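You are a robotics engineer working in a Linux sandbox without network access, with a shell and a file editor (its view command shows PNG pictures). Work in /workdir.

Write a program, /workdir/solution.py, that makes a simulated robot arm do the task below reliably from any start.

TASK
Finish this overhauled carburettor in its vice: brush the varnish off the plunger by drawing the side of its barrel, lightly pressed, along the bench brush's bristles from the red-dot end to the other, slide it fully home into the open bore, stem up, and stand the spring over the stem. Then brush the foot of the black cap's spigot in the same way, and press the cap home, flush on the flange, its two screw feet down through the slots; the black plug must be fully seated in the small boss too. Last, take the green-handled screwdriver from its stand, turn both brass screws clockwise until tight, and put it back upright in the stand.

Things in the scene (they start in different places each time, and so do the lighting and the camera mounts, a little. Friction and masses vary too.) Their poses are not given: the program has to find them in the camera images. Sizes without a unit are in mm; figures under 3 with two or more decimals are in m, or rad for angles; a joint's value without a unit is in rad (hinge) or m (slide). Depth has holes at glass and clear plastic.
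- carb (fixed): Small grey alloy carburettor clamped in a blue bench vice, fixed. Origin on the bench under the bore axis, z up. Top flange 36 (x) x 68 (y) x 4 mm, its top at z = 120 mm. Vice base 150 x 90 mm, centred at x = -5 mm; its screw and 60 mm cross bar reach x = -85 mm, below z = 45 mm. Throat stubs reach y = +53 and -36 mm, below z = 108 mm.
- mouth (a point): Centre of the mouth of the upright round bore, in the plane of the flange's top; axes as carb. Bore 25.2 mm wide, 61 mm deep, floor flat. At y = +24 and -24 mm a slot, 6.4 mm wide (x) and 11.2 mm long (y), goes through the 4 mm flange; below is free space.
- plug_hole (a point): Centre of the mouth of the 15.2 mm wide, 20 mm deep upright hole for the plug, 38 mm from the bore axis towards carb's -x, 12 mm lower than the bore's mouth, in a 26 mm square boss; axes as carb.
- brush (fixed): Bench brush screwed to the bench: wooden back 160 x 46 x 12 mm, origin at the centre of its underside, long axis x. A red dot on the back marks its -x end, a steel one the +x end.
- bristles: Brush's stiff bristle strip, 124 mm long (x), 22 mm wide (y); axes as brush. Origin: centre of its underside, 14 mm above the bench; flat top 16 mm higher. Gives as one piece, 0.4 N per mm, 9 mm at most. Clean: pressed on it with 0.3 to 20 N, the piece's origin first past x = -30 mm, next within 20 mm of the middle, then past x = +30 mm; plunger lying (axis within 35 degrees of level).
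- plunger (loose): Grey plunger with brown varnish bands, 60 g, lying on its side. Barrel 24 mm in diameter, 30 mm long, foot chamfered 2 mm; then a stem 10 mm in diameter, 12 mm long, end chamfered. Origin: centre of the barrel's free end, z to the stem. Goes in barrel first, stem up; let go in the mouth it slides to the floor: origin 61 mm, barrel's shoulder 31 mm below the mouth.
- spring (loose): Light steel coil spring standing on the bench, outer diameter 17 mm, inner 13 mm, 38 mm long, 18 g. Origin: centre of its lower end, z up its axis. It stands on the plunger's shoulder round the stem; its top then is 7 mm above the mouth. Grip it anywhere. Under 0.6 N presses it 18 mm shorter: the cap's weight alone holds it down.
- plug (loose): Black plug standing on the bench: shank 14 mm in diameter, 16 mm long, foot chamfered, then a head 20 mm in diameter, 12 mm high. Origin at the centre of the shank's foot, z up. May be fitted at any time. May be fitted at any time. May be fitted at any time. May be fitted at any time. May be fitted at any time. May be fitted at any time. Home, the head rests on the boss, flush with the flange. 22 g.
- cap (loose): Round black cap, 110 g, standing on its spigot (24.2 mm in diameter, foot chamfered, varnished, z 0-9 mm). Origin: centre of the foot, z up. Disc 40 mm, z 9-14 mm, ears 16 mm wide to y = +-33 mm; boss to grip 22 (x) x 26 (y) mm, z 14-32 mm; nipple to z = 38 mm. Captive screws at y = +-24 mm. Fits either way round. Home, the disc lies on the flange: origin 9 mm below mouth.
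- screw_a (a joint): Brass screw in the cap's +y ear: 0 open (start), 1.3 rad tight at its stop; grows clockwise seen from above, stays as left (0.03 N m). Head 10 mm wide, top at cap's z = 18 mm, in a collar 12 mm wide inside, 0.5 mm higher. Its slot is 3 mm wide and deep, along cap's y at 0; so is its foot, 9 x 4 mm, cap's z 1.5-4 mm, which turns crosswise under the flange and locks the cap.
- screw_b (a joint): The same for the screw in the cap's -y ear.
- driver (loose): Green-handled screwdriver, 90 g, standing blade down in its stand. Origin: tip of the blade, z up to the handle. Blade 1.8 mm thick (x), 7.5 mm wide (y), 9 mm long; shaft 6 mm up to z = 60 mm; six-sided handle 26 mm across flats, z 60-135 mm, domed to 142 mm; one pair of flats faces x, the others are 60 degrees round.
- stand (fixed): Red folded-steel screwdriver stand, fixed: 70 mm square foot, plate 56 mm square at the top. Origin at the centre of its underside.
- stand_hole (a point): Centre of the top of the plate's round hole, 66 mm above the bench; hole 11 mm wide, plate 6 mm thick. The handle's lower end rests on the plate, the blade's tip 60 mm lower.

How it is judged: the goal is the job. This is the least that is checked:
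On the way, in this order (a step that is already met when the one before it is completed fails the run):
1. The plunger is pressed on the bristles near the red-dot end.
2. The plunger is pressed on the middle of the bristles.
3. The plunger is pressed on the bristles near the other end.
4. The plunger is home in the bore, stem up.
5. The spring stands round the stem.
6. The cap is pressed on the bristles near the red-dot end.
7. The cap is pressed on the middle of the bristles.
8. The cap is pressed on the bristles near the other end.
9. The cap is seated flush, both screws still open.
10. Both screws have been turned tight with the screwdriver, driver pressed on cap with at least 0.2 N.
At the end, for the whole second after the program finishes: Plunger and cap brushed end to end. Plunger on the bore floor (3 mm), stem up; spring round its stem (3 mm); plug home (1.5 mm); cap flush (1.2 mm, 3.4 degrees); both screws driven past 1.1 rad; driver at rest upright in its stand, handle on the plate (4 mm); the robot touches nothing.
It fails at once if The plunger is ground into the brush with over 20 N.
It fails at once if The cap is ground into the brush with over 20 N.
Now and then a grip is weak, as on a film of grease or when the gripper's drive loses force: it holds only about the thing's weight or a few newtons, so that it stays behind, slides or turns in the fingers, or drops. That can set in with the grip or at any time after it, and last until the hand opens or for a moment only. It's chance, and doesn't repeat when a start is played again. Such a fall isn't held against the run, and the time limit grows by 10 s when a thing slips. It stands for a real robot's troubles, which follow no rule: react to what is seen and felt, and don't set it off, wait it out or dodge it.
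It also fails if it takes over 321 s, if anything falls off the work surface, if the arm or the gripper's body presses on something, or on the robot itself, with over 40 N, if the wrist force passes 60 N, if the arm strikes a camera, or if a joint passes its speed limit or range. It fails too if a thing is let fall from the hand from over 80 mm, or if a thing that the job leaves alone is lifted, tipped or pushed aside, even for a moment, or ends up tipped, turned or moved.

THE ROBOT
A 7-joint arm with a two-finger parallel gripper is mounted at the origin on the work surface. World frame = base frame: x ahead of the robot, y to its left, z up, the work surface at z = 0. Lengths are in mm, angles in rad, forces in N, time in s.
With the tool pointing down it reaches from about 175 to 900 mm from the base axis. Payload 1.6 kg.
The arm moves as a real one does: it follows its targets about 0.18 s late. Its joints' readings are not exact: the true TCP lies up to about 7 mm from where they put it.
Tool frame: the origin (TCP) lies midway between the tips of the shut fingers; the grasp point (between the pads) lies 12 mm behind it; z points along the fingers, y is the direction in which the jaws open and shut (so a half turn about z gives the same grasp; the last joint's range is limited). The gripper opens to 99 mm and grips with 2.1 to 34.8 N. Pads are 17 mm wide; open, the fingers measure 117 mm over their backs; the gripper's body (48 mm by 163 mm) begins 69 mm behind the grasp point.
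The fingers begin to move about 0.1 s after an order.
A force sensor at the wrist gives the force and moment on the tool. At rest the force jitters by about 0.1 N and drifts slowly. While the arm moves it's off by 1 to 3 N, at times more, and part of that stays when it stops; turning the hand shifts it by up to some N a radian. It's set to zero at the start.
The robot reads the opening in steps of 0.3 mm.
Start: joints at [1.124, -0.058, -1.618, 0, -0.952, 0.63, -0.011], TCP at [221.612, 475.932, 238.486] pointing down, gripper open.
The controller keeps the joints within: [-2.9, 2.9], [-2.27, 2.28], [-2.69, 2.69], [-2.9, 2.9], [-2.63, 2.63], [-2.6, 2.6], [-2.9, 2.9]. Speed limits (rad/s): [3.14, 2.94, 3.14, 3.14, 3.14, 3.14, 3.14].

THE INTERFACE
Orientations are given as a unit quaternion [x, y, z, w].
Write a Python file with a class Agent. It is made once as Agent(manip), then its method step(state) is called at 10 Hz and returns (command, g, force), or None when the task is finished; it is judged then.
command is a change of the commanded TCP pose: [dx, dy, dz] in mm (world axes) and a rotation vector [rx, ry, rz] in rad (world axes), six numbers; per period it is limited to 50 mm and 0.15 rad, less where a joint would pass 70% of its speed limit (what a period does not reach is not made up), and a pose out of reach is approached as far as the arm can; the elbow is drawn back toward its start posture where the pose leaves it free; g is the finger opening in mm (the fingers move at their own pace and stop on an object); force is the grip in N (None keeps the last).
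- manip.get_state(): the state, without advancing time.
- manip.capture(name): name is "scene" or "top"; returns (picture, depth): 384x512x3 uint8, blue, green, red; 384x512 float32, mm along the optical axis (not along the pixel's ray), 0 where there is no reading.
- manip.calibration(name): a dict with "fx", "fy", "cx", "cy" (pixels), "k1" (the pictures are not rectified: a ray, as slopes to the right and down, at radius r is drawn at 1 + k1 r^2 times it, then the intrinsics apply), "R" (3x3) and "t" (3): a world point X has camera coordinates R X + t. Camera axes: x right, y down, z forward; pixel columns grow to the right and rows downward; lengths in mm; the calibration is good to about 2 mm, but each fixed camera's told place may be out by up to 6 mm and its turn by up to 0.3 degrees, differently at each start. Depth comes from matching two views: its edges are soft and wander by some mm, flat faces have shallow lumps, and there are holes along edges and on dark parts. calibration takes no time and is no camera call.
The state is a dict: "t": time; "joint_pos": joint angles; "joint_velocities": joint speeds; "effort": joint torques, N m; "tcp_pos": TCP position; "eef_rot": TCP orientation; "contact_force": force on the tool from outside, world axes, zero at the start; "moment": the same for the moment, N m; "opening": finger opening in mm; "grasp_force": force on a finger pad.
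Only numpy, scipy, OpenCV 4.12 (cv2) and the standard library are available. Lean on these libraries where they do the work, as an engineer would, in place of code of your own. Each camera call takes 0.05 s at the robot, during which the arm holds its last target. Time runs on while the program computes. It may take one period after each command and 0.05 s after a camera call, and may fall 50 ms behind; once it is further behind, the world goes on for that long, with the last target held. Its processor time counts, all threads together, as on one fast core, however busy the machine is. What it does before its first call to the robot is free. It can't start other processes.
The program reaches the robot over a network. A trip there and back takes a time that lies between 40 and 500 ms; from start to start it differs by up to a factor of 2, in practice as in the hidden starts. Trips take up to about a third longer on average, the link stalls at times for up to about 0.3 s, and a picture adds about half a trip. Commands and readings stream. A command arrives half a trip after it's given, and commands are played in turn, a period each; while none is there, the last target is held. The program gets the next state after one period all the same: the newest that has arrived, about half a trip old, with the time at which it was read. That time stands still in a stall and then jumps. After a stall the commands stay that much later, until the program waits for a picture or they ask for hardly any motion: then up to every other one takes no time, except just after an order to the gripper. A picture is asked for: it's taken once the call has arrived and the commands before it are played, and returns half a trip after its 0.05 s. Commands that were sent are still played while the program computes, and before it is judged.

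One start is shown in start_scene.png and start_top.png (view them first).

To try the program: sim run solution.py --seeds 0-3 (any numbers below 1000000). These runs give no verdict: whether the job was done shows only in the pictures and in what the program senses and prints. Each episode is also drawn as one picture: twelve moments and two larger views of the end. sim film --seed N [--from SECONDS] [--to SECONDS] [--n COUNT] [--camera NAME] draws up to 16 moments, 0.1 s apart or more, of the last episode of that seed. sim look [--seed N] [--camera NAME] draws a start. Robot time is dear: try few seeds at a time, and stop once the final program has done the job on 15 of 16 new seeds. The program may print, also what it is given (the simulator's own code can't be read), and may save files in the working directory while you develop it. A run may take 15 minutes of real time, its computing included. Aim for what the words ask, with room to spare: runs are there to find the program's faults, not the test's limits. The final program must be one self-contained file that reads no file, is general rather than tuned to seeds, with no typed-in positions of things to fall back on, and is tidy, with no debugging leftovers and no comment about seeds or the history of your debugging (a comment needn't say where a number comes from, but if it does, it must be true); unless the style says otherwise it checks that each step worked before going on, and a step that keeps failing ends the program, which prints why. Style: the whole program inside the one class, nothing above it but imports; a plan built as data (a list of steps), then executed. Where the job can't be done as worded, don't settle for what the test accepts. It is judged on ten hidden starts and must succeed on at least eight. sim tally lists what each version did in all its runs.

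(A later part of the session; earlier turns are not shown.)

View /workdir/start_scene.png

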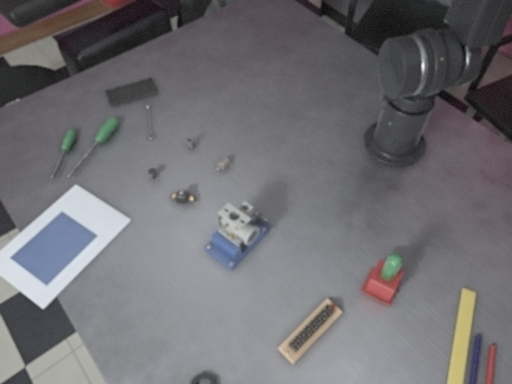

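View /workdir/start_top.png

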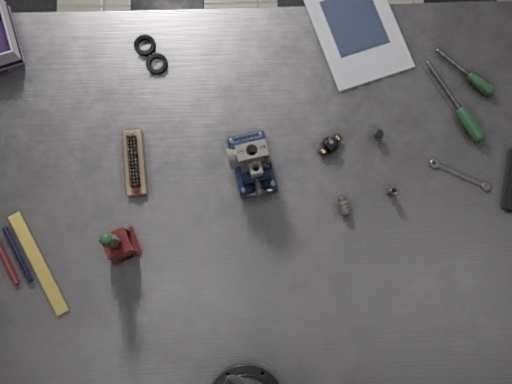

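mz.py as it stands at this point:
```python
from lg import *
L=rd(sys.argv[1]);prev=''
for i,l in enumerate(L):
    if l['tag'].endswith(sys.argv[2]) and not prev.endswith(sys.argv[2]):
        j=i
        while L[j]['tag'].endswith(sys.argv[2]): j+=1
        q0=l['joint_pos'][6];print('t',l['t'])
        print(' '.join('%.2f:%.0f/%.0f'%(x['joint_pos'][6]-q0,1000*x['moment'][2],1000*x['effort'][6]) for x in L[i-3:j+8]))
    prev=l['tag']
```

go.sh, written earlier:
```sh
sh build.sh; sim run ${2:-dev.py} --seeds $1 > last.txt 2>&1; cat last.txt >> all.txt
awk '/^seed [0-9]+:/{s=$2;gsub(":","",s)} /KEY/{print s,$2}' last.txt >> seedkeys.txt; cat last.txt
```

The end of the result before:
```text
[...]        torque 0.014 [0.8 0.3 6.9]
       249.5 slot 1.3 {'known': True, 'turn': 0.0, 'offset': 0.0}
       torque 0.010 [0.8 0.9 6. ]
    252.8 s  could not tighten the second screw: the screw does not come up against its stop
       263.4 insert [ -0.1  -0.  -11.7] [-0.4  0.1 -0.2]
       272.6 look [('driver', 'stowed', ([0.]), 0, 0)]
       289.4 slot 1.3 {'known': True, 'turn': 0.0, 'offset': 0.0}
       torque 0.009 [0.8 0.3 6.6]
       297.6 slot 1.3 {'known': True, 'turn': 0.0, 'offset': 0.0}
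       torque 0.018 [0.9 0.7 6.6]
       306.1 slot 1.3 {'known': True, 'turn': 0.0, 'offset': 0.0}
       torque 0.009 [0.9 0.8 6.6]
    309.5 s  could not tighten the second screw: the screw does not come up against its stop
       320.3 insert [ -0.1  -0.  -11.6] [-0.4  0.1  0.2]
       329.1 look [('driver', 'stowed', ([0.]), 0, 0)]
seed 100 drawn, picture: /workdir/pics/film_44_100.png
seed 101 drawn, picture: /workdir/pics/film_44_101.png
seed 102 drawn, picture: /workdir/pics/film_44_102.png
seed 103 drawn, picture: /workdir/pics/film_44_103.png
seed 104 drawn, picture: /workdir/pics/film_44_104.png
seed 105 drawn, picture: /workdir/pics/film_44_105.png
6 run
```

```bash
cd /workdir && cat p_head.py p_core.py p_job.py
```

```bash
cd /workdir && cat mz.py devtail.py go.sh; python3 mz.py 105 tighten | cut -c1-900; python3 mz.py 104 tighten | cut -c1-900; sim tally | tail -30
```

```text
from types import SimpleNamespace

import cv2
import numpy as np
from scipy.optimize import minimize
from scipy.spatial import cKDTree
from scipy.spatial.transform import Rotation


class Agent:
    """Finishes the carburettor: the top camera finds things, touch does the fine work.

    Lengths are in mm. The tool's attitude is a yaw and a tilt: the jaws shut at right angles to
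    the yaw direction, and a positive tilt points the fingers along it. Every action is a
    generator that yields one command per period and raises RuntimeError when a check fails.
    """

    TRIES = 5
    UP = np.array([0.0, 0.0, 1.0])
    LEAN = np.pi / 4            # the hand stands a part up by swinging from -LEAN to +LEAN
    CORNER = 6.0                # how far the corner of a leaning finger reaches below the TCP
    WIDTH = {"plug": 20.0, "plunger": 24.0, "spring": 17.0, "cap": 22.0, "driver": 26.0}
    FORCE = {"plug": 20.0, "plunger": 30.0, "spring": 15.0, "cap": 32.0, "driver": 34.0}
    READY = {"plug": "up", "plunger": "lying", "spring": "up", "cap": "up", "driver": "stowed"}

    # Grips for shifting a part that lies wrong: height on its axis, and its width there.
    HANDLE = {"plug": (21, 20), "plunger": (17, 24), "spring": (21, 17), "cap": (11.5, 66), "driver": (95, 28)}
    LENGTH = {"plug": 28, "plunger": 42}        # these can also be gripped end to end

    # Offsets tried when a part stops on the rim of its hole: along the hand, across it, and a turn.
    RING = [(0, 0, 0), (2.5, 0, 0), (-2.5, 0, 0), (0, 2.5, 0), (0, -2.5, 0), (5, 0, 0), (-5, 0, 0)]
    WIDE_RING = [(0, 0, 0), (0, 3, 0), (0, -3, 0), (3, 0, 0), (-3, 0, 0), (3, 3, 0), (-3, 3, 0), (3, -3, 0),
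                 (-3, -3, 0), (6, 0, 0), (-6, 0, 0), (0, 6, 0), (0, -6, 0), (9, 0, 0), (-9, 0, 0)]
    TWISTS = [(0, 0, 0), (0, 0, 0.04), (0, 0, -0.04), (2.5, 0, 0), (-2.5, 0, 0)]

    def __init__(self, manip):
        # Each step: what it does, the part it needs in the hand, the action, and a closing check.
        self.plan = [
            ("find everything", None, self.survey, None),
            ("measure the flange by touch", None, self.gauge_flange, None),
            ("seat the plug", "plug", self.seat_plug, self.check_plug),
            ("brush the plunger", "plunger", self.brush, None),
            ("slide the plunger home", "plunger", self.insert_plunger, self.check_plunger),
            ("stand the spring over the stem", "spring", self.stand_spring, self.check_spring),
            ("brush the cap", "cap", self.brush, None),
            ("press the cap home", "cap", self.seat_cap, self.check_cap),
            ("tighten the first screw", "driver", lambda: self.tighten(1), None),
            ("tighten the second screw", "driver", lambda: self.tighten(-1), None),
            ("put the screwdriver back", None, self.stow_driver, None),
        ]
        self.manip = manip
        self.lens = manip.calibration("top")
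        self.eye = self.backdrop = None
        self.state = manip.get_state()
        self.gap, self.force = self.state["opening"], 20.0
        self.bias = np.zeros(3)
        self.shift = np.zeros(3)        # from the camera's coordinates to the arm's
        self.mouth = None
        self.carb_top = 120.0
        self.things = {}                # poses as last seen; None for a part that is out of sight
        self.loose = ["plug", "plunger", "spring", "cap", "driver"]
        self.handled = None             # the part last worked on
        self.held = None                # the part in the hand,
        self.hold = None                # its origin in the tool frame,
        self.grip_tilt = 0.0            # the hand's tilt when it was gripped,
        self.grip_width = 0.0           # and the opening it gave
        self.blade = SimpleNamespace(known=False, turn=0.0, offset=0.0)
        self.driver_upright = True
        self.turned = set()             # the screws that have been worked on
        self.run = self.execute()

    def step(self, state):
        self.state = state
        command = next(self.run, None)
        return None if command is None else (command, self.gap, self.force)

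    def execute(self):
        for title, part, action, check in self.plan:
            for attempt in range(self.TRIES):
                try:
                    if attempt and self.mouth is not None:
                        yield from self.recover()
                    if part and self.held != part and self.things[part]:
                        yield from self.take(part)
                    if self.held == part or not part:
                        yield from action()
                    elif not check:
                        raise RuntimeError(f"the {part} is nowhere to be seen")
                    if check:
                        yield from check()
                        self.loose.remove(part)
                    print(f"{self.state['t']:5.1f} s  done: {title}")
                    break
                except RuntimeError as trouble:
                    print(f"{self.state['t']:5.1f} s  could not {title}: {trouble}")
            else:
                print(f"Giving up: could not {title} in {self.TRIES} tries.")
                return

    # ------------------------------------------------------------------ geometry

    @staticmethod
    def along(yaw):
        return np.array([np.cos(yaw), np.sin(yaw), 0.0])

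    @staticmethod
    def across(yaw):
        return np.array([-np.sin(yaw), np.cos(yaw), 0.0])

    @staticmethod
    def bearing(vector):
        return np.arctan2(vector[1], vector[0])

    @staticmethod
    def nearest(angle, wanted, period=np.pi):
        """The equivalent of an angle that lies nearest to a wanted one."""
        return angle + period * np.round((wanted - angle) / period)

    @staticmethod
    def attitude(yaw, tilt):
        return Rotation.from_euler("ZY", [yaw, np.pi - tilt])

    def place(self, name):
        """Origin of a thing seen by the camera, in the arm's coordinates."""
        return self.things[name].origin + self.shift

    def tcp_for(self, point, yaw, tilt=0.0):
        """Where the TCP must be to put the held part's origin at a point."""
        return point - self.attitude(yaw, tilt).apply(self.hold)

    @property
    def plug_hole(self):
        return self.mouth - 38 * self.along(self.carb_yaw) - 12 * self.UP

    @property
    def tcp(self):
        return np.array(self.state["tcp_pos"])

    @property
    def load(self):
        return self.state["contact_force"] - self.bias

    # ------------------------------------------------------------------ motion

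    def adopt_pose(self):
        """Take the measured pose of the resting arm as the commanded one."""
        self.pos, self.turn = self.tcp, Rotation.from_quat(self.state["eef_rot"])
        self.yaw = self.nearest(self.bearing(self.turn.apply([0, 1, 0])) - np.pi / 2, self.bearing(self.pos), 2 * np.pi)
        self.tilt = np.arcsin(self.turn.apply(self.UP) @ self.along(self.yaw))

    def tick(self, pos=None, yaw=None, tilt=None):
        """Command a pose for one period, and watch the part in the hand."""
        pos = self.pos if pos is None else np.array(pos, float)
        self.yaw = self.yaw if yaw is None else yaw
        self.tilt = self.tilt if tilt is None else tilt
        turn = self.attitude(self.yaw, self.tilt)
        command = np.r_[pos - self.pos, (turn * self.turn.inv()).as_rotvec()]
        self.pos, self.turn = pos, turn
        yield command
        if self.held and self.state["opening"] < self.grip_width - 5:
            part, self.held = self.held, None
            raise RuntimeError(f"the {part} slipped out of the fingers")

    def wait(self, periods):
        for _ in range(periods):
            yield from self.tick()

    def move(self, pos=None, yaw=None, tilt=None, speed=380.0, limit=25.0, bow=np.zeros(3)):
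        """A smooth move, straight or bowed to one side, which backs off if it meets something."""
        start = np.r_[self.pos, self.yaw, self.tilt]
        goal = np.r_[self.pos if pos is None else pos, self.yaw if yaw is None else yaw,
                     self.tilt if tilt is None else tilt]
        length = np.hypot(np.linalg.norm(goal[:3] - start[:3]), 2 * np.linalg.norm(bow))
        angle = np.linalg.norm(goal[3:] - start[3:])
        periods = int(10 * max(1.5 * length / speed, np.sqrt(length) / 14, 1.5 * angle / 1.35)) + 1
        before = np.linalg.norm(self.load)
        for k in range(1, periods + 1):
            share = (k / periods) ** 2 * (3 - 2 * k / periods)
            pose = start + (goal - start) * share
            yield from self.tick(pose[:3] + 4 * share * (1 - share) * bow, *pose[3:])
            if np.linalg.norm(self.load) > before + limit:
                back = self.tcp + 2 * self.load / np.linalg.norm(self.load) - self.pos
                steps = int(np.linalg.norm(back) / 30) + 1
                for _ in range(steps):
                    yield from self.tick(self.pos + back / steps)
                raise RuntimeError("the hand met something on its way")

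    def rise_to(self, z, **options):
        yield from self.move(np.r_[self.pos[:2], z], **options)

    def settle(self, tolerance=0.4):
        for _ in range(12):
            yield from self.tick()
            twist = (Rotation.from_quat(self.state["eef_rot"]) * self.turn.inv()).magnitude()
            if np.linalg.norm(self.tcp - self.pos) < tolerance and twist < 0.01 * tolerance + 0.002:
                return

    def mean(self, reading, periods=3):
        values = []
        for _ in range(periods):
            yield from self.tick()
            values.append(self.state[reading])
        return np.mean(values, axis=0)

    def tare(self):
        yield from self.settle(0.7)
        self.bias = yield from self.mean("contact_force")

    def travel(self, pos, yaw, tilt=0.0):
        """Up, across and down to a pose, clear of what lies on the way.

        A part that only passes the carburettor is carried low, round the near side of the vice.
        """
        carb, stand = self.place("carb")[:2], self.place("stand")[:2]
        start, share = self.pos[:2], np.linspace(0, 1, 25)[:, None]
        path, bow = start + share * (pos[:2] - start), np.zeros(3)
        if self.held and np.linalg.norm(path[[0, -1]] - carb, axis=1).min() > 150:
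            inward = -self.along(self.bearing(carb))
            while np.linalg.norm(path - carb, axis=1).min() < 145 and np.linalg.norm(bow) < 260:
                bow += 10 * inward
                path += 40 * share * (1 - share) * inward[:2]
        level = 45.0
        for spot, top, berth in ((carb, self.carb_top, 135), (stand, 148.0, 115)):
            if np.linalg.norm(path - spot, axis=1).min() < berth:
                level = max(level, top)
        level += self.shift[2] + (np.linalg.norm(self.hold) + 22 if self.held else 20)
        if self.pos[2] < level:
            yield from self.rise_to(level)
        if self.tilt > 0.1:
            yield from self.move(tilt=0.0)
        yield from self.move(np.r_[pos[:2], max(level, pos[2])], yaw, min(tilt, 0.0), bow=bow)
        if tilt > 0:    # the wrist folds onto itself unless a forward tilt stays in the arm's plane
            yield from self.move(tilt=tilt)
        if pos[2] < level:
            yield from self.move(pos)

    @staticmethod
    def give(load):
        """The level step by which the hand yields to a side force in one period."""
        side = load * [1, 1, 0]
        return 0.06 * side * max(0.0, 1 - 0.8 / (np.linalg.norm(side) + 1e-9))

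    def descend(self, lowest, press=4.0, comply=False, slow_below=np.inf):
        """Go down until stopped by a force or a height is reached; returns whether it was stopped.

        The command never runs more than a few mm ahead of the measured height, which bounds the
        force however late the readings are. With `comply` the hand gives way to side forces.
        """
        trail = []
        for _ in range(int(10 * (self.pos[2] - lowest)) + 40):
            pos, load, z = self.pos.copy(), self.load, self.tcp[2]
            lead = 3.4 if pos[2] > slow_below else 2.0
            if load[2] > 1.5:
                lead = press / 8 + 0.15
            pos[2] = max(pos[2] - max(lead / 4, 0.4), z - lead, lowest)
            if comply:
                pos += self.give(load)
            yield from self.tick(pos)
            trail = trail + [(self.state["t"], self.tcp[2])] if self.load[2] > press / 2 else []
            old = [height for t, height in trail if t < self.state["t"] - (0.65 if comply else 0.25)]
            if old and old[-1] - self.tcp[2] < 0.12:
                return True
            if self.tcp[2] < lowest + 0.5:
                return False
        return True

    def feel_height(self, expected, above, below):
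        """Touch down near an expected TCP height; returns the height found, and lifts off again."""
        yield from self.rise_to(expected + above)
        yield from self.tare()
        if not (yield from self.descend(expected - below, slow_below=expected + 5)):
            raise RuntimeError("nothing was felt where a surface should be")
        found = self.tcp[2]
        yield from self.rise_to(found + 2)
        return found

    # ------------------------------------------------------------------ gripper

    def open(self, gap):
        self.held, self.gap = None, gap
        for _ in range(12):
            yield from self.tick()
            if self.state["opening"] > gap - 2:
                return

    def close(self, width, force, follow=False):
        """Shut gently on something about `width` wide; returns the opening reached.

        With `follow` the hand lets a fixed object centre it between the jaws.
        """
        self.force = force
        self.gap = min(self.gap, self.state["opening"])
        jaw, trail = self.across(self.yaw), []
        for _ in range(45):
            self.gap = self.gap - 4 if self.gap > max(width - 4, 4) else 0.0
            side = self.load @ jaw
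            pull = jaw * ((self.tcp - self.pos) @ jaw) if follow and abs(side) > 0.7 else 0
            yield from self.tick(self.pos + pull)
            if self.gap == 0:
                trail.append((self.state["t"], self.state["opening"]))
                old = [opening for t, opening in trail if t < self.state["t"] - 0.35]
                if old and abs(old[-1] - self.state["opening"]) < 0.4 and not (follow and abs(side) > 3):
                    break
        return self.state["opening"]

    @property
    def weak(self):
        return self.state["grasp_force"] < 0.5 * self.force

    def grip(self, name, origin, width=None, slack=1.6):
        """Grip a part whose origin is known, afresh if the grip feels weak, and check its width."""
        width = width or self.WIDTH[name]
        for _ in range(3):
            opening = yield from self.close(width, self.FORCE[name])
            right = abs(opening - width) < slack
            if right and not self.weak:
< truncated lines 317-708 >
...* thing.axis[:2], thing.floor + 9] + self.shift
            if (yield from self.pinch(name, end, [thing.yaw])) < 17.5:
                thing.yaw += np.pi
                thing.axis = thing.axis * [-1, -1, 1]
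                thing.origin[:2] = thing.spot - 13 * thing.axis[:2]

    def handle(self, name):
        """Where on its axis a misplaced part is gripped, and its width there."""
        rest = self.things[name].rest
        return (8, 14) if rest == "over" else (27, 26) if (name, rest) == ("cap", "up") else self.HANDLE[name]

    def relocate(self, name):
        """Carry a part to a free spot, its top away from the robot; returns its grip point and heading."""
        thing = self.things[name]
        height, width = self.handle(name)
        point, options = self.place(name) + height * thing.axis, [(thing.yaw, width)]
        upright = thing.rest in ("up", "over")
        if upright:
            options += [(thing.yaw + np.pi / 2, 22)] if name == "cap" else [(thing.yaw + k * np.pi / 6, width) for k in range(1, 6)]
        elif name in self.LENGTH:
            options.append((thing.yaw + np.pi / 2, self.LENGTH[name]))
        tcp, yaw, tilt, width = self.plan_grip(name, point, options)
        if not upright and width == self.LENGTH.get(name):
            tcp += (width / 2 - height) * thing.axis * [1, 1, 0]
        if name == "driver":
            self.driver_upright = self.blade.known = False
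        yield from self.reach(tcp, yaw, tilt, width)
        yield from self.grip(name, point, width, slack=4.0)

        spot = self.free_spot(name)
        radial, ahead = self.bearing(spot), 0.0 if upright else thing.yaw - yaw
        end = self.nearest(radial - ahead, radial, np.pi if name == "spring" else 2 * np.pi)
        end = radial + np.clip(end - radial, -2.6, 2.6)     # as far as the wrist turns
        offset = Rotation.from_euler("z", end - yaw).apply((point - self.pos) * [1, 1, 0])
        rise = point[2] - thing.floor - self.shift[2]
        yield from self.set_down(spot - offset, end, tilt, self.pos[2] - thing.floor - self.shift[2] + 8)
        return spot + rise * self.UP, self.nearest(end + ahead, radial)

    def tip(self, name, point, yaw):
        """Swing a part about the jaws' axis: stand up one that lies, lay down one that stands wrongly."""
        rest, (height, width) = self.things[name].rest, self.handle(name)
        start = self.LEAN if rest in ("up", "over") else -self.LEAN
        tcp = point + 4 * self.attitude(yaw, start).apply(self.UP)
        tcp[2] = max(tcp[2], self.shift[2] + self.CORNER + 1)
        self.gap = width + 22.0
        yield from self.travel(tcp + 20 * self.UP, yaw, start)
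        yield from self.move(tcp, speed=30, limit=8)
        yield from self.settle()
        yield from self.grip(name, point - height * self.along(yaw) * (name == "driver"), width, slack=4.0)
        if name == "driver":
            self.driver_upright = True
            yield from self.return_driver()
        else:
            end = 0.0 if rest == "leaning" else -start
            yield from self.set_down(np.r_[point[:2], self.shift[2]], self.bearing(point), end, 28)

    # ------------------------------------------------------------------ the work

    def captive(self):
        """Whether the part in the hand is inside a hole: it meets a wall on both sides."""
        middle, jaw, forces = np.r_[self.pos[:2], self.tcp[2] + 0.6], self.across(self.yaw), []
        for way in (1, -1):
            yield from self.move(middle + 2.0 * way * jaw)
            yield from self.wait(4)
            forces.append((yield from self.mean("contact_force", 2)) @ jaw)
        yield from self.move(middle)
        return forces[1] - forces[0] > 3.0

    def insert(self, hole, yaw, tilt, depth, press, tries, slide):
        """Lower the held part's origin into a hole, trying offsets if it stops on the rim.

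        The part may have slid down in the fingers by up to `slide`, so a stop that comes early is
        not taken for the rim until the part has been found free to move sideways.
        """
        rim = self.tcp_for(hole, yaw, tilt)
        yield from self.travel(rim + slide * self.UP, yaw, tilt)
        for forward, sideways, twist in tries:
            offset = forward * self.along(yaw) + sideways * self.across(yaw)
            yield from self.move(np.r_[(rim + offset)[:2], self.pos[2]], yaw + twist)
            yield from self.tare()
            stopped = yield from self.descend(rim[2] - depth, press, comply=True, slow_below=rim[2] + 2)
            reached = rim[2] - self.tcp[2]
            if not stopped or reached > depth - 4:
                return
            if self.held != "driver" and (yield from self.captive()):
                return
            yield from self.rise_to(rim[2] - min(reached, 0) + 2)
        raise RuntimeError(f"the {self.held} does not enter")

    def top_above(self, point):
        """Press on a fitted part with shut fingers; returns how far its top is above a point."""
        if np.linalg.norm(point[:2] - self.pos[:2]) > 10:
            yield from self.travel(point + 16 * self.UP, self.nearest(self.carb_yaw, self.bearing(point)))
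        yield from self.move(point + 16 * self.UP)
        yield from self.settle(3.0)
        self.gap = 0.0
        return (yield from self.feel_height(point[2], 14, 3)) - point[2]

    def seat_plug(self):
        yaw = self.nearest(self.carb_yaw, self.bearing(self.mouth))
        yield from self.insert(self.plug_hole, yaw, 0.0, 17.5, 5.0, self.RING, 11)
        yield from self.open(32.0)

    def check_plug(self):
        proud = yield from self.top_above(self.plug_hole + 12 * self.UP)
        if abs(proud) > 1.0:
            raise RuntimeError(f"the plug stands {proud:.1f} mm proud")

    def brush(self):
        """Draw the held part along the bristles, from the red dot to the other end."""
        name, heading = self.held, self.things["brush"].yaw
        middle = self.place("brush") + 30 * self.UP
        yaw = self.nearest(heading, self.bearing(middle))
        tilt, stroke = self.grip_tilt, 50 * self.along(heading)
        if name == "plunger":
            middle += 12 * self.UP - 7 * self.along(yaw)
        start = self.tcp_for(middle - stroke, yaw, tilt)
        yield from self.travel(start + 14 * self.UP, yaw, tilt)
        yield from self.tare()
        self.require_firm_grip()
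        while self.load[2] < 1.0:
            if self.pos[2] < start[2] - 10:
                raise RuntimeError(f"the bristles were not felt under the {name}")
            lead = 4.0 if self.tcp[2] > start[2] + 2 else 2.6
            yield from self.tick(np.r_[self.pos[:2], max(self.pos[2] - lead / 4, self.tcp[2] - lead)])
        top = self.tcp[2] + self.load[2] / 0.4
        yield from self.rise_to(top - 4.5)
        if abs(top - start[2]) > 3.0:
            raise RuntimeError(f"the {name} has shifted {top - start[2]:.1f} mm in the fingers")
        yield from self.wait(4)
        pressed = []
        for command in self.move(self.pos + 2 * stroke, speed=65, limit=10):
            yield command
            pressed.append(self.load[2])
        yield from self.settle(1.0)
        last = yield from self.mean("contact_force")
        yield from self.rise_to(top + 6)
        yield from self.tare()
        if min(np.median(pressed), last[2] - self.bias[2]) < 0.7:
            raise RuntimeError(f"the {name} was not pressed on the bristles all the way")
        self.require_firm_grip()

    def insert_plunger(self):
        yield from self.insert(self.mouth, self.bearing(self.mouth), self.LEAN, 9.0, 6.0, self.RING[:5], 14)
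        if not (yield from self.captive()):
            raise RuntimeError("the plunger is not in the mouth of the bore")
        yield from self.settle()
        yield from self.open(40.0)
        yield from self.wait(3)

    def check_plunger(self):
        """Just let go, the plunger must have slid out of reach; after a fall, it must be seen in the bore."""
        if self.tilt > 0:
            if (yield from self.close(24, self.FORCE["plunger"])) > 3:
                raise RuntimeError("the plunger sticks in the mouth of the bore")
            return
        row, col = self.pixel(self.mouth - self.shift)
        rise = cv2.getRectSubPix(self.height - self.backdrop, (5, 5), (col, row)).mean()
        if not 7 < rise < 35:
            raise RuntimeError(f"the floor of the bore looks {rise:.0f} mm higher than when empty")

    def stand_spring(self):
        """Lower the spring until the fingers all but touch the flange, stirring it onto the stem."""
        yaw = self.nearest(self.carb_yaw, self.bearing(self.mouth))
        yield from self.travel(self.tcp_for(self.mouth + 10 * self.UP, yaw), yaw)
        yield from self.settle()
        low = self.mouth + 1.5 * self.UP
        yield from self.move(low, speed=35, limit=5)
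        for angle in np.arange(10) * np.pi / 4:
            yield from self.tick(low + self.along(angle))
        yield from self.move(low)
        yield from self.settle()
        yield from self.open(30.0)

    def check_spring(self):
        """The spring's top must lie between two pinches, just over the mouth and 11 mm up."""
        yaw = self.nearest(self.carb_yaw, self.bearing(self.mouth))
        for radius in (1.5, 2.5, 3.5):
            self.gap = 30.0
            if np.linalg.norm(self.mouth[:2] - self.pos[:2]) > 10:
                yield from self.travel(self.mouth + 25 * self.UP, yaw)
            yield from self.move(self.mouth + 11 * self.UP, speed=60)
            yield from self.settle(1.0)
            if (yield from self.close(17, 8.0)) < 3:
                break
            for angle in np.arange(16) * np.pi / 4:     # it stands on the stem: work it off
                yield from self.tick(self.mouth + radius * self.along(angle) + max(11 - 2 * angle, 1.5) * self.UP)
            yield from self.move(self.mouth + 1.5 * self.UP)
            yield from self.settle()
            yield from self.open(30.0)
        else:
            raise RuntimeError("the spring stands too high")
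        yield from self.open(30.0)
        yield from self.move(self.mouth + 2 * self.UP, speed=60)
        yield from self.settle(1.0)
        opening = yield from self.close(17, 5.0)
        yield from self.open(30.0)
        if abs(opening - 17) > 2:
            raise RuntimeError("the spring is not in the bore")
        self.carb_top = 127.0

    def seat_cap(self):
        yaw = self.nearest(self.carb_yaw + np.pi / 2, self.bearing(self.mouth) + np.pi / 2)
        yield from self.insert(self.mouth, yaw, 0.0, 11, 7.0, self.TWISTS, 16)
        yield from self.open(36.0)

    def check_cap(self):
        self.carb_top = 160.0
        proud = yield from self.top_above(self.mouth + 29 * self.UP)
        if proud > 0.8:     # take it off again, so that it is gripped and offered afresh
            self.things["cap"] = SimpleNamespace(rest="up", yaw=self.carb_yaw, floor=120.0, spot=self.things["carb"].spot,
                                                 origin=self.mouth - self.shift + (proud - 9) * self.UP)
            yield from self.take_standing("cap")
        if abs(proud) > 0.8:
            raise RuntimeError(f"the cap stands {proud:.1f} mm proud")
        self.carb_top = 149.0

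    def find_slot(self, side):
        """Peck at a screw's head until the blade drops into the slot; returns the screw's angle.

        The handle's six flats leave three ways the blade may lie in the hand; each is tried.
        A screw that has been worked on before may stand at any angle.
        """
        head = self.mouth + 24 * side * self.across(self.carb_yaw) + 9 * self.UP
        blade = self.blade
        turns = [0] if blade.known else [0, -np.pi / 3, np.pi / 3]
        angles = (1.3, 0.95, 0.6, 0.25) if side in self.turned else (0.0,)
        pecks = [(blade.turn + turn, blade.offset / 2 + offset, angle)
                 for offsets in ((0,), (0.9, -0.9), (1.8, -1.8)) for turn in turns for angle in angles for offset in offsets]
        for count, (turn, offset, angle) in enumerate(pecks):
            slot = self.carb_yaw + np.pi / 2 - angle
            yaw = self.nearest(slot + turn, self.bearing(head) + 0.9)
            spot = self.tcp_for(head + offset * self.across(slot), yaw)
            if count:
                yield from self.rise_to(spot[2] + 1.2)
                yield from self.move(spot + 1.2 * self.UP, yaw)
                yield from self.settle()
            else:
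                nearby = np.linalg.norm(spot[:2] - self.pos[:2]) < 60
                yield from self.travel(spot + (5 if nearby else 22) * self.UP, yaw)
                yield from self.tare()
            self.require_firm_grip()
            yield from self.descend(spot[2] - 5.5, slow_below=spot[2] + 3)
            depth = spot[2] - self.tcp[2]
            if not -1.8 < depth < 4.5:
                raise RuntimeError("the screwdriver has slid in the fingers")
            if depth > 2.0:
                blade.known, blade.turn, blade.offset = True, turn, offset
                return angle
        blade.known = False
        raise RuntimeError("the blade does not find the slot")

    def tighten(self, side):
        """Turn a screw to its stop, pressing on it, and check that it resists there."""
        for _ in range(3):
            left = 1.3 - (yield from self.find_slot(side))
            zero = (yield from self.mean("moment", 5))[2]
            start, level = self.yaw, self.tcp[2]
            self.turned.add(side)
            idle = self.load
            while start - self.yaw < left + 0.8:    # the blade lags in the slot by up to 0.8 rad
                yield from self.tick(self.pos + self.give(self.load - idle), self.yaw - 0.06)
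            yield from self.wait(3)
            torque = (yield from self.mean("moment", 6))[2] - zero
            tight = torque > (0.042 if left else 0.025) and self.tcp[2] - level < 1.0
            if tight:
                yield from self.move(yaw=self.yaw + 0.5)
            yield from self.rise_to(level + 7, speed=25)
            if tight:
                return
        raise RuntimeError("the screw does not come up against its stop")

    def return_driver(self):
        """Thread the blade through the stand's hole and rest the handle on the plate."""
        tilt = self.grip_tilt + np.pi / 2 if self.grip_tilt else 0.0
        yaw = self.bearing(self.stand_hole) if tilt else self.flats
        yield from self.insert(self.stand_hole, yaw, tilt, 12, 4.0, self.WIDE_RING, 22)
        seat = self.tcp_for(self.stand_hole - 60 * self.UP, yaw, tilt)[2]
        yield from self.rise_to(seat + 24, speed=45, limit=6)
        yield from self.descend(seat - 8, 3.0, slow_below=seat + 2)
        yield from self.open(52.0)
        yield from self.rise_to(self.stand_hole[2] + 105)

    def stow_driver(self):
        if self.held:
            yield from self.return_driver()
            yield from self.look()
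        yield from self.make_ready("driver")
```

```text
from lg import *
L=rd(sys.argv[1]);prev=''
for i,l in enumerate(L):
    if l['tag'].endswith(sys.argv[2]) and not prev.endswith(sys.argv[2]):
        j=i
        while L[j]['tag'].endswith(sys.argv[2]): j+=1
        q0=l['joint_pos'][6];print('t',l['t'])
        print(' '.join('%.2f:%.0f/%.0f'%(x['joint_pos'][6]-q0,1000*x['moment'][2],1000*x['effort'][6]) for x in L[i-3:j+8]))
    prev=l['tag']

import pickle, sys
_Base=Agent
class Agent(_Base):
    def __init__(s,m):
        s.log=[];s.pics=[];s.key='%d'%abs(m.calibration('top')['t'][0]*1000);print('KEY',s.key)
        _Base.__init__(s,m)
    def photograph(s,*a,**k):
        r=_Base.photograph(s,*a,**k);s.pics.append((s.state['t'],s.colour,s.points,s.eye,s.view,s.lens));pickle.dump(s.pics,open('/workdir/d/pic%s.pkl'%s.key,'wb'));return r
    def step(s,st):
        r=_Base.step(s,st)
        g=s.run;names=[]
        while g is not None and getattr(g,'gi_frame',None): names.append(g.gi_code.co_name);g=g.gi_yieldfrom
        row=dict(st,p=s.pos.copy(),yaw=s.yaw,tilt=s.tilt,gap=s.gap,f=s.force,load=s.load,tag='/'.join(names[1:-1]),held=s.held)
        if not hasattr(s,'fh'): s.fh=open('/workdir/d/log%s.pkl'%s.key,'wb')
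        pickle.dump(row,s.fh);s.fh.flush()
        return r
    def gauge_flange(s):
        yield from _Base.gauge_flange(s)
        print('   shift',s.shift.round(1),'dyaw %.2f'%np.degrees(s.carb_yaw-s.things['carb'].yaw),'mouth',s.mouth.round(1),'standyaw %.0f'%np.degrees(s.things['stand'].yaw))
    def close(s,w,f,*a,**k):
        r=yield from _Base.close(s,w,f,*a,**k)
        if VERB: print('   %.1f close %.1f -> %.1f  f %.0f/%.1f yaw %.0f d'%(s.state['t'],w,r,f,s.state['grasp_force'],np.degrees(s.yaw)),(s.tcp-s.pos).round(1),s.load.round(1))
        return r
    def feel_height(s,e,*d):
        r=yield from _Base.feel_height(s,e,*d)
        if VERB: print('   %.1f height err %.2f'%(s.state['t'],r-e))
        return r
    def insert(s,hole,yaw,tilt,*a,**k):
        r=yield from _Base.insert(s,hole,yaw,tilt,*a,**k)
        if VERB: print('   %.1f insert'%(s.state['t']),(s.tcp-s.tcp_for(hole,yaw,tilt)).round(1),s.load.round(1))
        return r
    def look(s):
        yield from _Base.look(s)
        print('   %.1f look'%s.state['t'],[(n,t and t.rest,getattr(t,'spot',np.zeros(1)).round(),round(np.degrees(getattr(t,'yaw',0))),getattr(t,'floor',0)) for n in s.loose for t in [s.things[n]]])
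    def captive(s):
        r=yield from _Base.captive(s)
        print('   captive',r);return r
    def find_slot(s,side):
        r=yield from _Base.find_slot(s,side)
        print('   %.1f slot'%s.state['t'],r,vars(s.blade));return r
    def mean(s,n,k=3):
        r=yield from _Base.mean(s,n,k)
        if n=='moment':
            if k==6: print('   torque %.3f'%(r[2]-s.z0),s.load.round(1))
            s.z0=r[2]
        return r
VERB=1
sh build.sh; sim run ${2:-dev.py} --seeds $1 > last.txt 2>&1; cat last.txt >> all.txt
awk '/^seed [0-9]+:/{s=$2;gsub(":","",s)} /KEY/{print s,$2}' last.txt >> seedkeys.txt; cat last.txt
t 154.7
0.00:5/23 -0.00:1/-24 -0.00:16/22 0.00:19/-26 -0.00:12/5 0.00:7/83 0.03:4/88 0.07:9/74 0.13:1/76 0.19:18/95 0.25:31/72 0.31:20/82 0.37:33/62 0.43:47/85 0.48:48/106 0.55:47/97 0.61:49/118 0.67:56/93 0.73:45/120 0.79:41/94 0.85:37/96 0.91:48/79 0.97:52/138 1.03:56/102 1.09:52/83 1.15:50/106 1.21:38/130 1.27:53/95 1.32:45/82 1.39:47/110 1.45:30/90 1.51:32/123 1.57:40/119 1.63:31/74 1.68:34/117 1.75:36/101 1.81:37/124 1.87:41/161 1.93:40/113 1.99:47/127 2.05:57/125 2.08:37/116 2.09:52/111 2.10:50/135 2.10:48/136 2.10:44/103
t 165.0917
-0.00:1/-30 -0.00:4/-56 -0.00:-1/-76 0.00:2/-51 -0.00:-2/-47 0.00:6/90 0.02:10/78 0.07:12/83 0.12:-3/79 0.18:10/71 0.24:8/93 0.30:12/89 0.36:25/78 0.42:14/110 0.47:14/118 0.54:38/118 0.60:47/117 0.66:38/121 0.72:24/113 0.78:30/113 0.82:44/112 0.83:49/110 0.84:39/112 0.84:42/120 0.84:41/117
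t 175.1
0.00:22/-0 -0.00:9/-37 -0.00:30/5 0.00:20/-12 0.00:18/-24 0.00:12/-2 0.01:15/98 0.05:23/84 0.10:26/88 0.17:19/76 0.23:36/89 0.28:29/48 0.34:43/91 0.40:37/87 0.47:43/125 0.52:56/100 0.58:35/100 0.64:52/102 0.70:52/126 0.76:48/104 0.83:39/90 0.89:43/89 0.94:50/99 1.01:49/107 1.07:48/107 1.13:44/88 1.18:49/113 1.24:42/118 1.31:36/106 1.36:24/129 1.42:35/112 1.47:31/92 1.55:29/124 1.61:47/131 1.66:34/103 1.72:25/104 1.79:34/110 1.85:36/134 1.91:6/85 1.97:20/83 2.03:11/102 2.07:16/87 2.09:-6/81 2.10:5/56 2.10:11/60 2.10:17/83
t 185.7
-0.00:3/-64 -0.00:18/-55 -0.00:13/-43 0.00:28/-71 -0.00:12/-51 0.01:29/110 0.04:31/76 0.09:18/103 0.15:25/85 0.21:33/74 0.27:11/100 0.33:28/96 0.39:19/104 0.45:28/107 0.51:31/96 0.57:40/98 0.63:21/97 0.69:35/89 0.75:29/95 0.80:13/89 0.83:19/80 0.84:21/71 0.84:13/67 0.84:16/79 0.84:17/106
t 193.8083
0.00:7/-41 0.00:13/-53 0.00:12/-63 0.00:6/-44 -0.00:11/-30 0.01:10/87 0.04:9/109 0.09:12/93 0.15:11/59 0.21:7/104 0.27:-4/89 0.33:3/51 0.39:12/69 0.45:9/67 0.51:28/56 0.57:25/107 0.63:24/89 0.69:19/87 0.75:20/88 0.80:7/85 0.83:19/69 0.83:12/79 0.84:18/71 0.84:19/68 0.84:27/80
t 233.425
-0.00:2/-3 -0.00:-13/27 -0.00:-10/27 0.00:-10/39 -0.00:-11/28 0.00:-6/65 0.03:3/93 0.08:-3/103 0.14:3/50 0.20:-8/85 0.25:-4/95 0.32:-0/70 0.37:2/90 0.44:-7/81 0.49:18/102 0.55:4/94 0.61:22/74 0.67:14/84 0.73:21/78 0.79:10/68 0.82:3/85 0.83:13/76 0.84:12/111 0.84:7/107 0.84:14/95
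t 241.7167
0.00:-12/-50 0.00:-7/-43 0.00:8/-85 0.00:-9/-33 0.00:-7/-37 0.00:5/75 0.03:11/83 0.08:-4/66 0.13:2/83 0.20:12/54 0.26:-16/54 0.31:1/84 0.38:-10/70 0.43:9/103 0.50:13/87 0.55:4/63 0.62:19/62 0.68:30/87 0.73:22/100 0.79:14/59 0.82:31/98 0.83:8/81 0.84:14/86 0.84:16/101 0.84:12/73
t 250.025
0.00:6/-39 0.00:-2/-61 -0.00:-6/-50 0.00:1/-61 0.00:-5/-84 0.00:1/94 0.03:10/100 0.07:8/60 0.13:2/83 0.19:5/48 0.25:5/70 0.31:11/78 0.37:3/111 0.43:18/83 0.49:3/98 0.55:16/58 0.61:19/84 0.67:20/84 0.73:25/86 0.79:22/110 0.82:8/102 0.83:12/83 0.84:4/54 0.84:14/73 0.84:-6/69
t 289.8417
0.00:3/17 -0.00:4/29 -0.00:7/36 0.00:-10/30 -0.00:-8/40 0.00:2/83 0.03:-9/83 0.07:-14/70 0.13:-16/57 0.18:-0/68 0.25:4/60 0.30:1/87 0.36:6/91 0.42:18/70 0.49:15/81 0.54:10/88 0.61:12/91 0.67:8/99 0.73:8/93 0.79:11/81 0.82:11/81 0.83:4/80 0.84:11/87 0.84:-3/96 0.84:12/65
t 298.15
-0.00:7/-50 0.00:-6/-57 -0.00:-18/-22 0.00:5/-73 -0.00:-6/-59 0.00:7/91 0.02:-7/83 0.07:-2/52 0.13:6/59 0.18:-2/81 0.25:3/49 0.31:-11/71 0.37:6/75 0.42:7/89 0.48:2/78 0.54:20/116 0.60:24/77 0.67:18/99 0.72:16/85 0.78:13/86 0.82:11/83 0.83:23/72 0.84:12/86 0.84:8/94 0.84:14/77
t 306.65
-0.00:11/-27 0.00:5/-52 -0.00:5/-45 0.00:4/-56 -0.00:14/-77 0.00:3/72 0.03:3/88 0.08:-7/77 0.13:-3/60 0.19:-4/46 0.25:3/89 0.30:1/73 0.37:-7/79 0.43:14/74 0.49:11/112 0.50:14/65 0.60:-2/63 0.65:18/91 0.70:10/89 0.75:19/79 0.80:17/45 0.83:11/91 0.83:22/74 0.84:18/94 0.84:17/75
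t 150.5417
-0.00:-7/-7 0.00:-1/-21 -0.00:-7/2 0.00:-0/10 0.00:-1/4 0.01:-1/89 0.04:8/75 0.09:-0/88 0.15:9/89 0.21:14/97 0.26:3/67 0.33:18/86 0.39:3/113 0.45:22/115 0.51:24/74 0.57:34/86 0.63:33/115 0.69:38/142 0.75:21/119 0.81:29/91 0.87:27/101 0.93:38/117 0.99:34/102 1.05:34/111 1.11:28/107 1.17:34/108 1.23:22/97 1.29:19/120 1.35:42/139 1.41:27/84 1.47:27/100 1.53:37/124 1.59:31/117 1.65:21/102 1.70:17/83 1.77:29/105 1.83:19/110 1.89:27/139 1.95:55/109 2.01:50/132 2.06:48/91 2.09:50/91 2.09:37/95 2.10:49/100 2.10:42/162 2.10:57/136
t 162.7417
-0.00:1/-34 -0.00:-8/-18 -0.00:-1/18 0.00:-16/-16 -0.00:1/-8 0.00:-8/112 0.03:3/69 0.07:13/103 0.13:3/71 0.19:-2/71 0.25:15/89 0.31:14/104 0.36:29/110 0.43:27/113 0.49:36/86 0.54:25/89 0.61:35/119 0.66:27/93 0.73:18/106 0.78:28/114 0.84:36/77 0.91:29/76 0.96:34/93 1.02:33/84 1.09:31/112 1.14:36/124 1.20:26/96 1.26:30/100 1.32:24/116 1.38:15/100 1.44:24/70 1.50:27/88 1.56:15/122 1.63:37/98 1.69:38/92 1.75:28/135 1.80:42/79 1.87:27/112 1.93:26/94 1.99:23/87 2.04:22/78 2.08:9/56 2.09:5/75 2.10:7/60 2.10:8/63 2.10:10/76
t 173.7917
0.00:8/-46 -0.00:5/-58 0.00:8/-49 0.00:-2/-27 0.00:-2/-27 0.00:-2/-30 0.01:20/98 0.05:5/97 0.10:13/70 0.15:23/91 0.21:22/104 0.28:29/111 0.34:23/100 0.40:13/104 0.45:31/84 0.52:27/89 0.58:38/72 0.63:22/96 0.70:38/111 0.75:31/123 0.80:38/102 0.83:15/76 0.84:31/79 0.84:18/90 0.84:36/97
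t 182.1417
-0.00:-6/-59 -0.00:-9/-61 0.00:-11/-56 0.00:4/-53 -0.00:-13/-50 0.00:2/101 0.02:6/72 0.06:-2/81 0.12:-3/60 0.17:4/83 0.23:7/91 0.29:2/121 0.35:7/69 0.41:28/88 0.47:25/113 0.53:19/95 0.60:12/103 0.65:35/102 0.71:39/89 0.77:33/73 0.82:11/70 0.82:14/74 0.84:35/76 0.84:26/95 0.84:32/91
versions 1-1: 2 runs
version 2, cap.py: 16 runs, on seeds 0-15; peak wrist force 0 N, highest fall 0 mm
version 3, ex1.py: 1 runs, on seeds 0; peak wrist force 53 N, highest fall 0 mm
version 4, ex1.py: 1 runs, on seeds 0; peak wrist force 88 N, highest fall 0 mm
version 5, ex1.py: 1 runs, on seeds 0; peak wrist force 33 N, highest fall 0 mm
version 6, dev.py: 1 runs, on seeds 0; peak wrist force 13 N, highest fall 31 mm
version 7, dev.py: 3 runs, on seeds 1-3; peak wrist force 13 N, highest fall 37 mm
version 8, dev.py: 2 runs, on seeds 4-5; peak wrist force 18 N, highest fall 28 mm
version 9, dev.py: 3 runs, on seeds 4,6-7; peak wrist force 18 N, highest fall 36 mm
version 10, fault.py: 3 runs, on seeds 8-10; peak wrist force 66 N, highest fall 268 mm
version 11, fault.py: 3 runs, on seeds 8-10; peak wrist force 22 N, highest fall 32 mm
version 12, fault.py: 2 runs, on seeds 8,11; peak wrist force 22 N, highest fall 33 mm
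version 13, dev.py: 6 runs, on seeds 100-105; peak wrist force 22 N, highest fall 32 mm
The program as it stands hasn't run.
```

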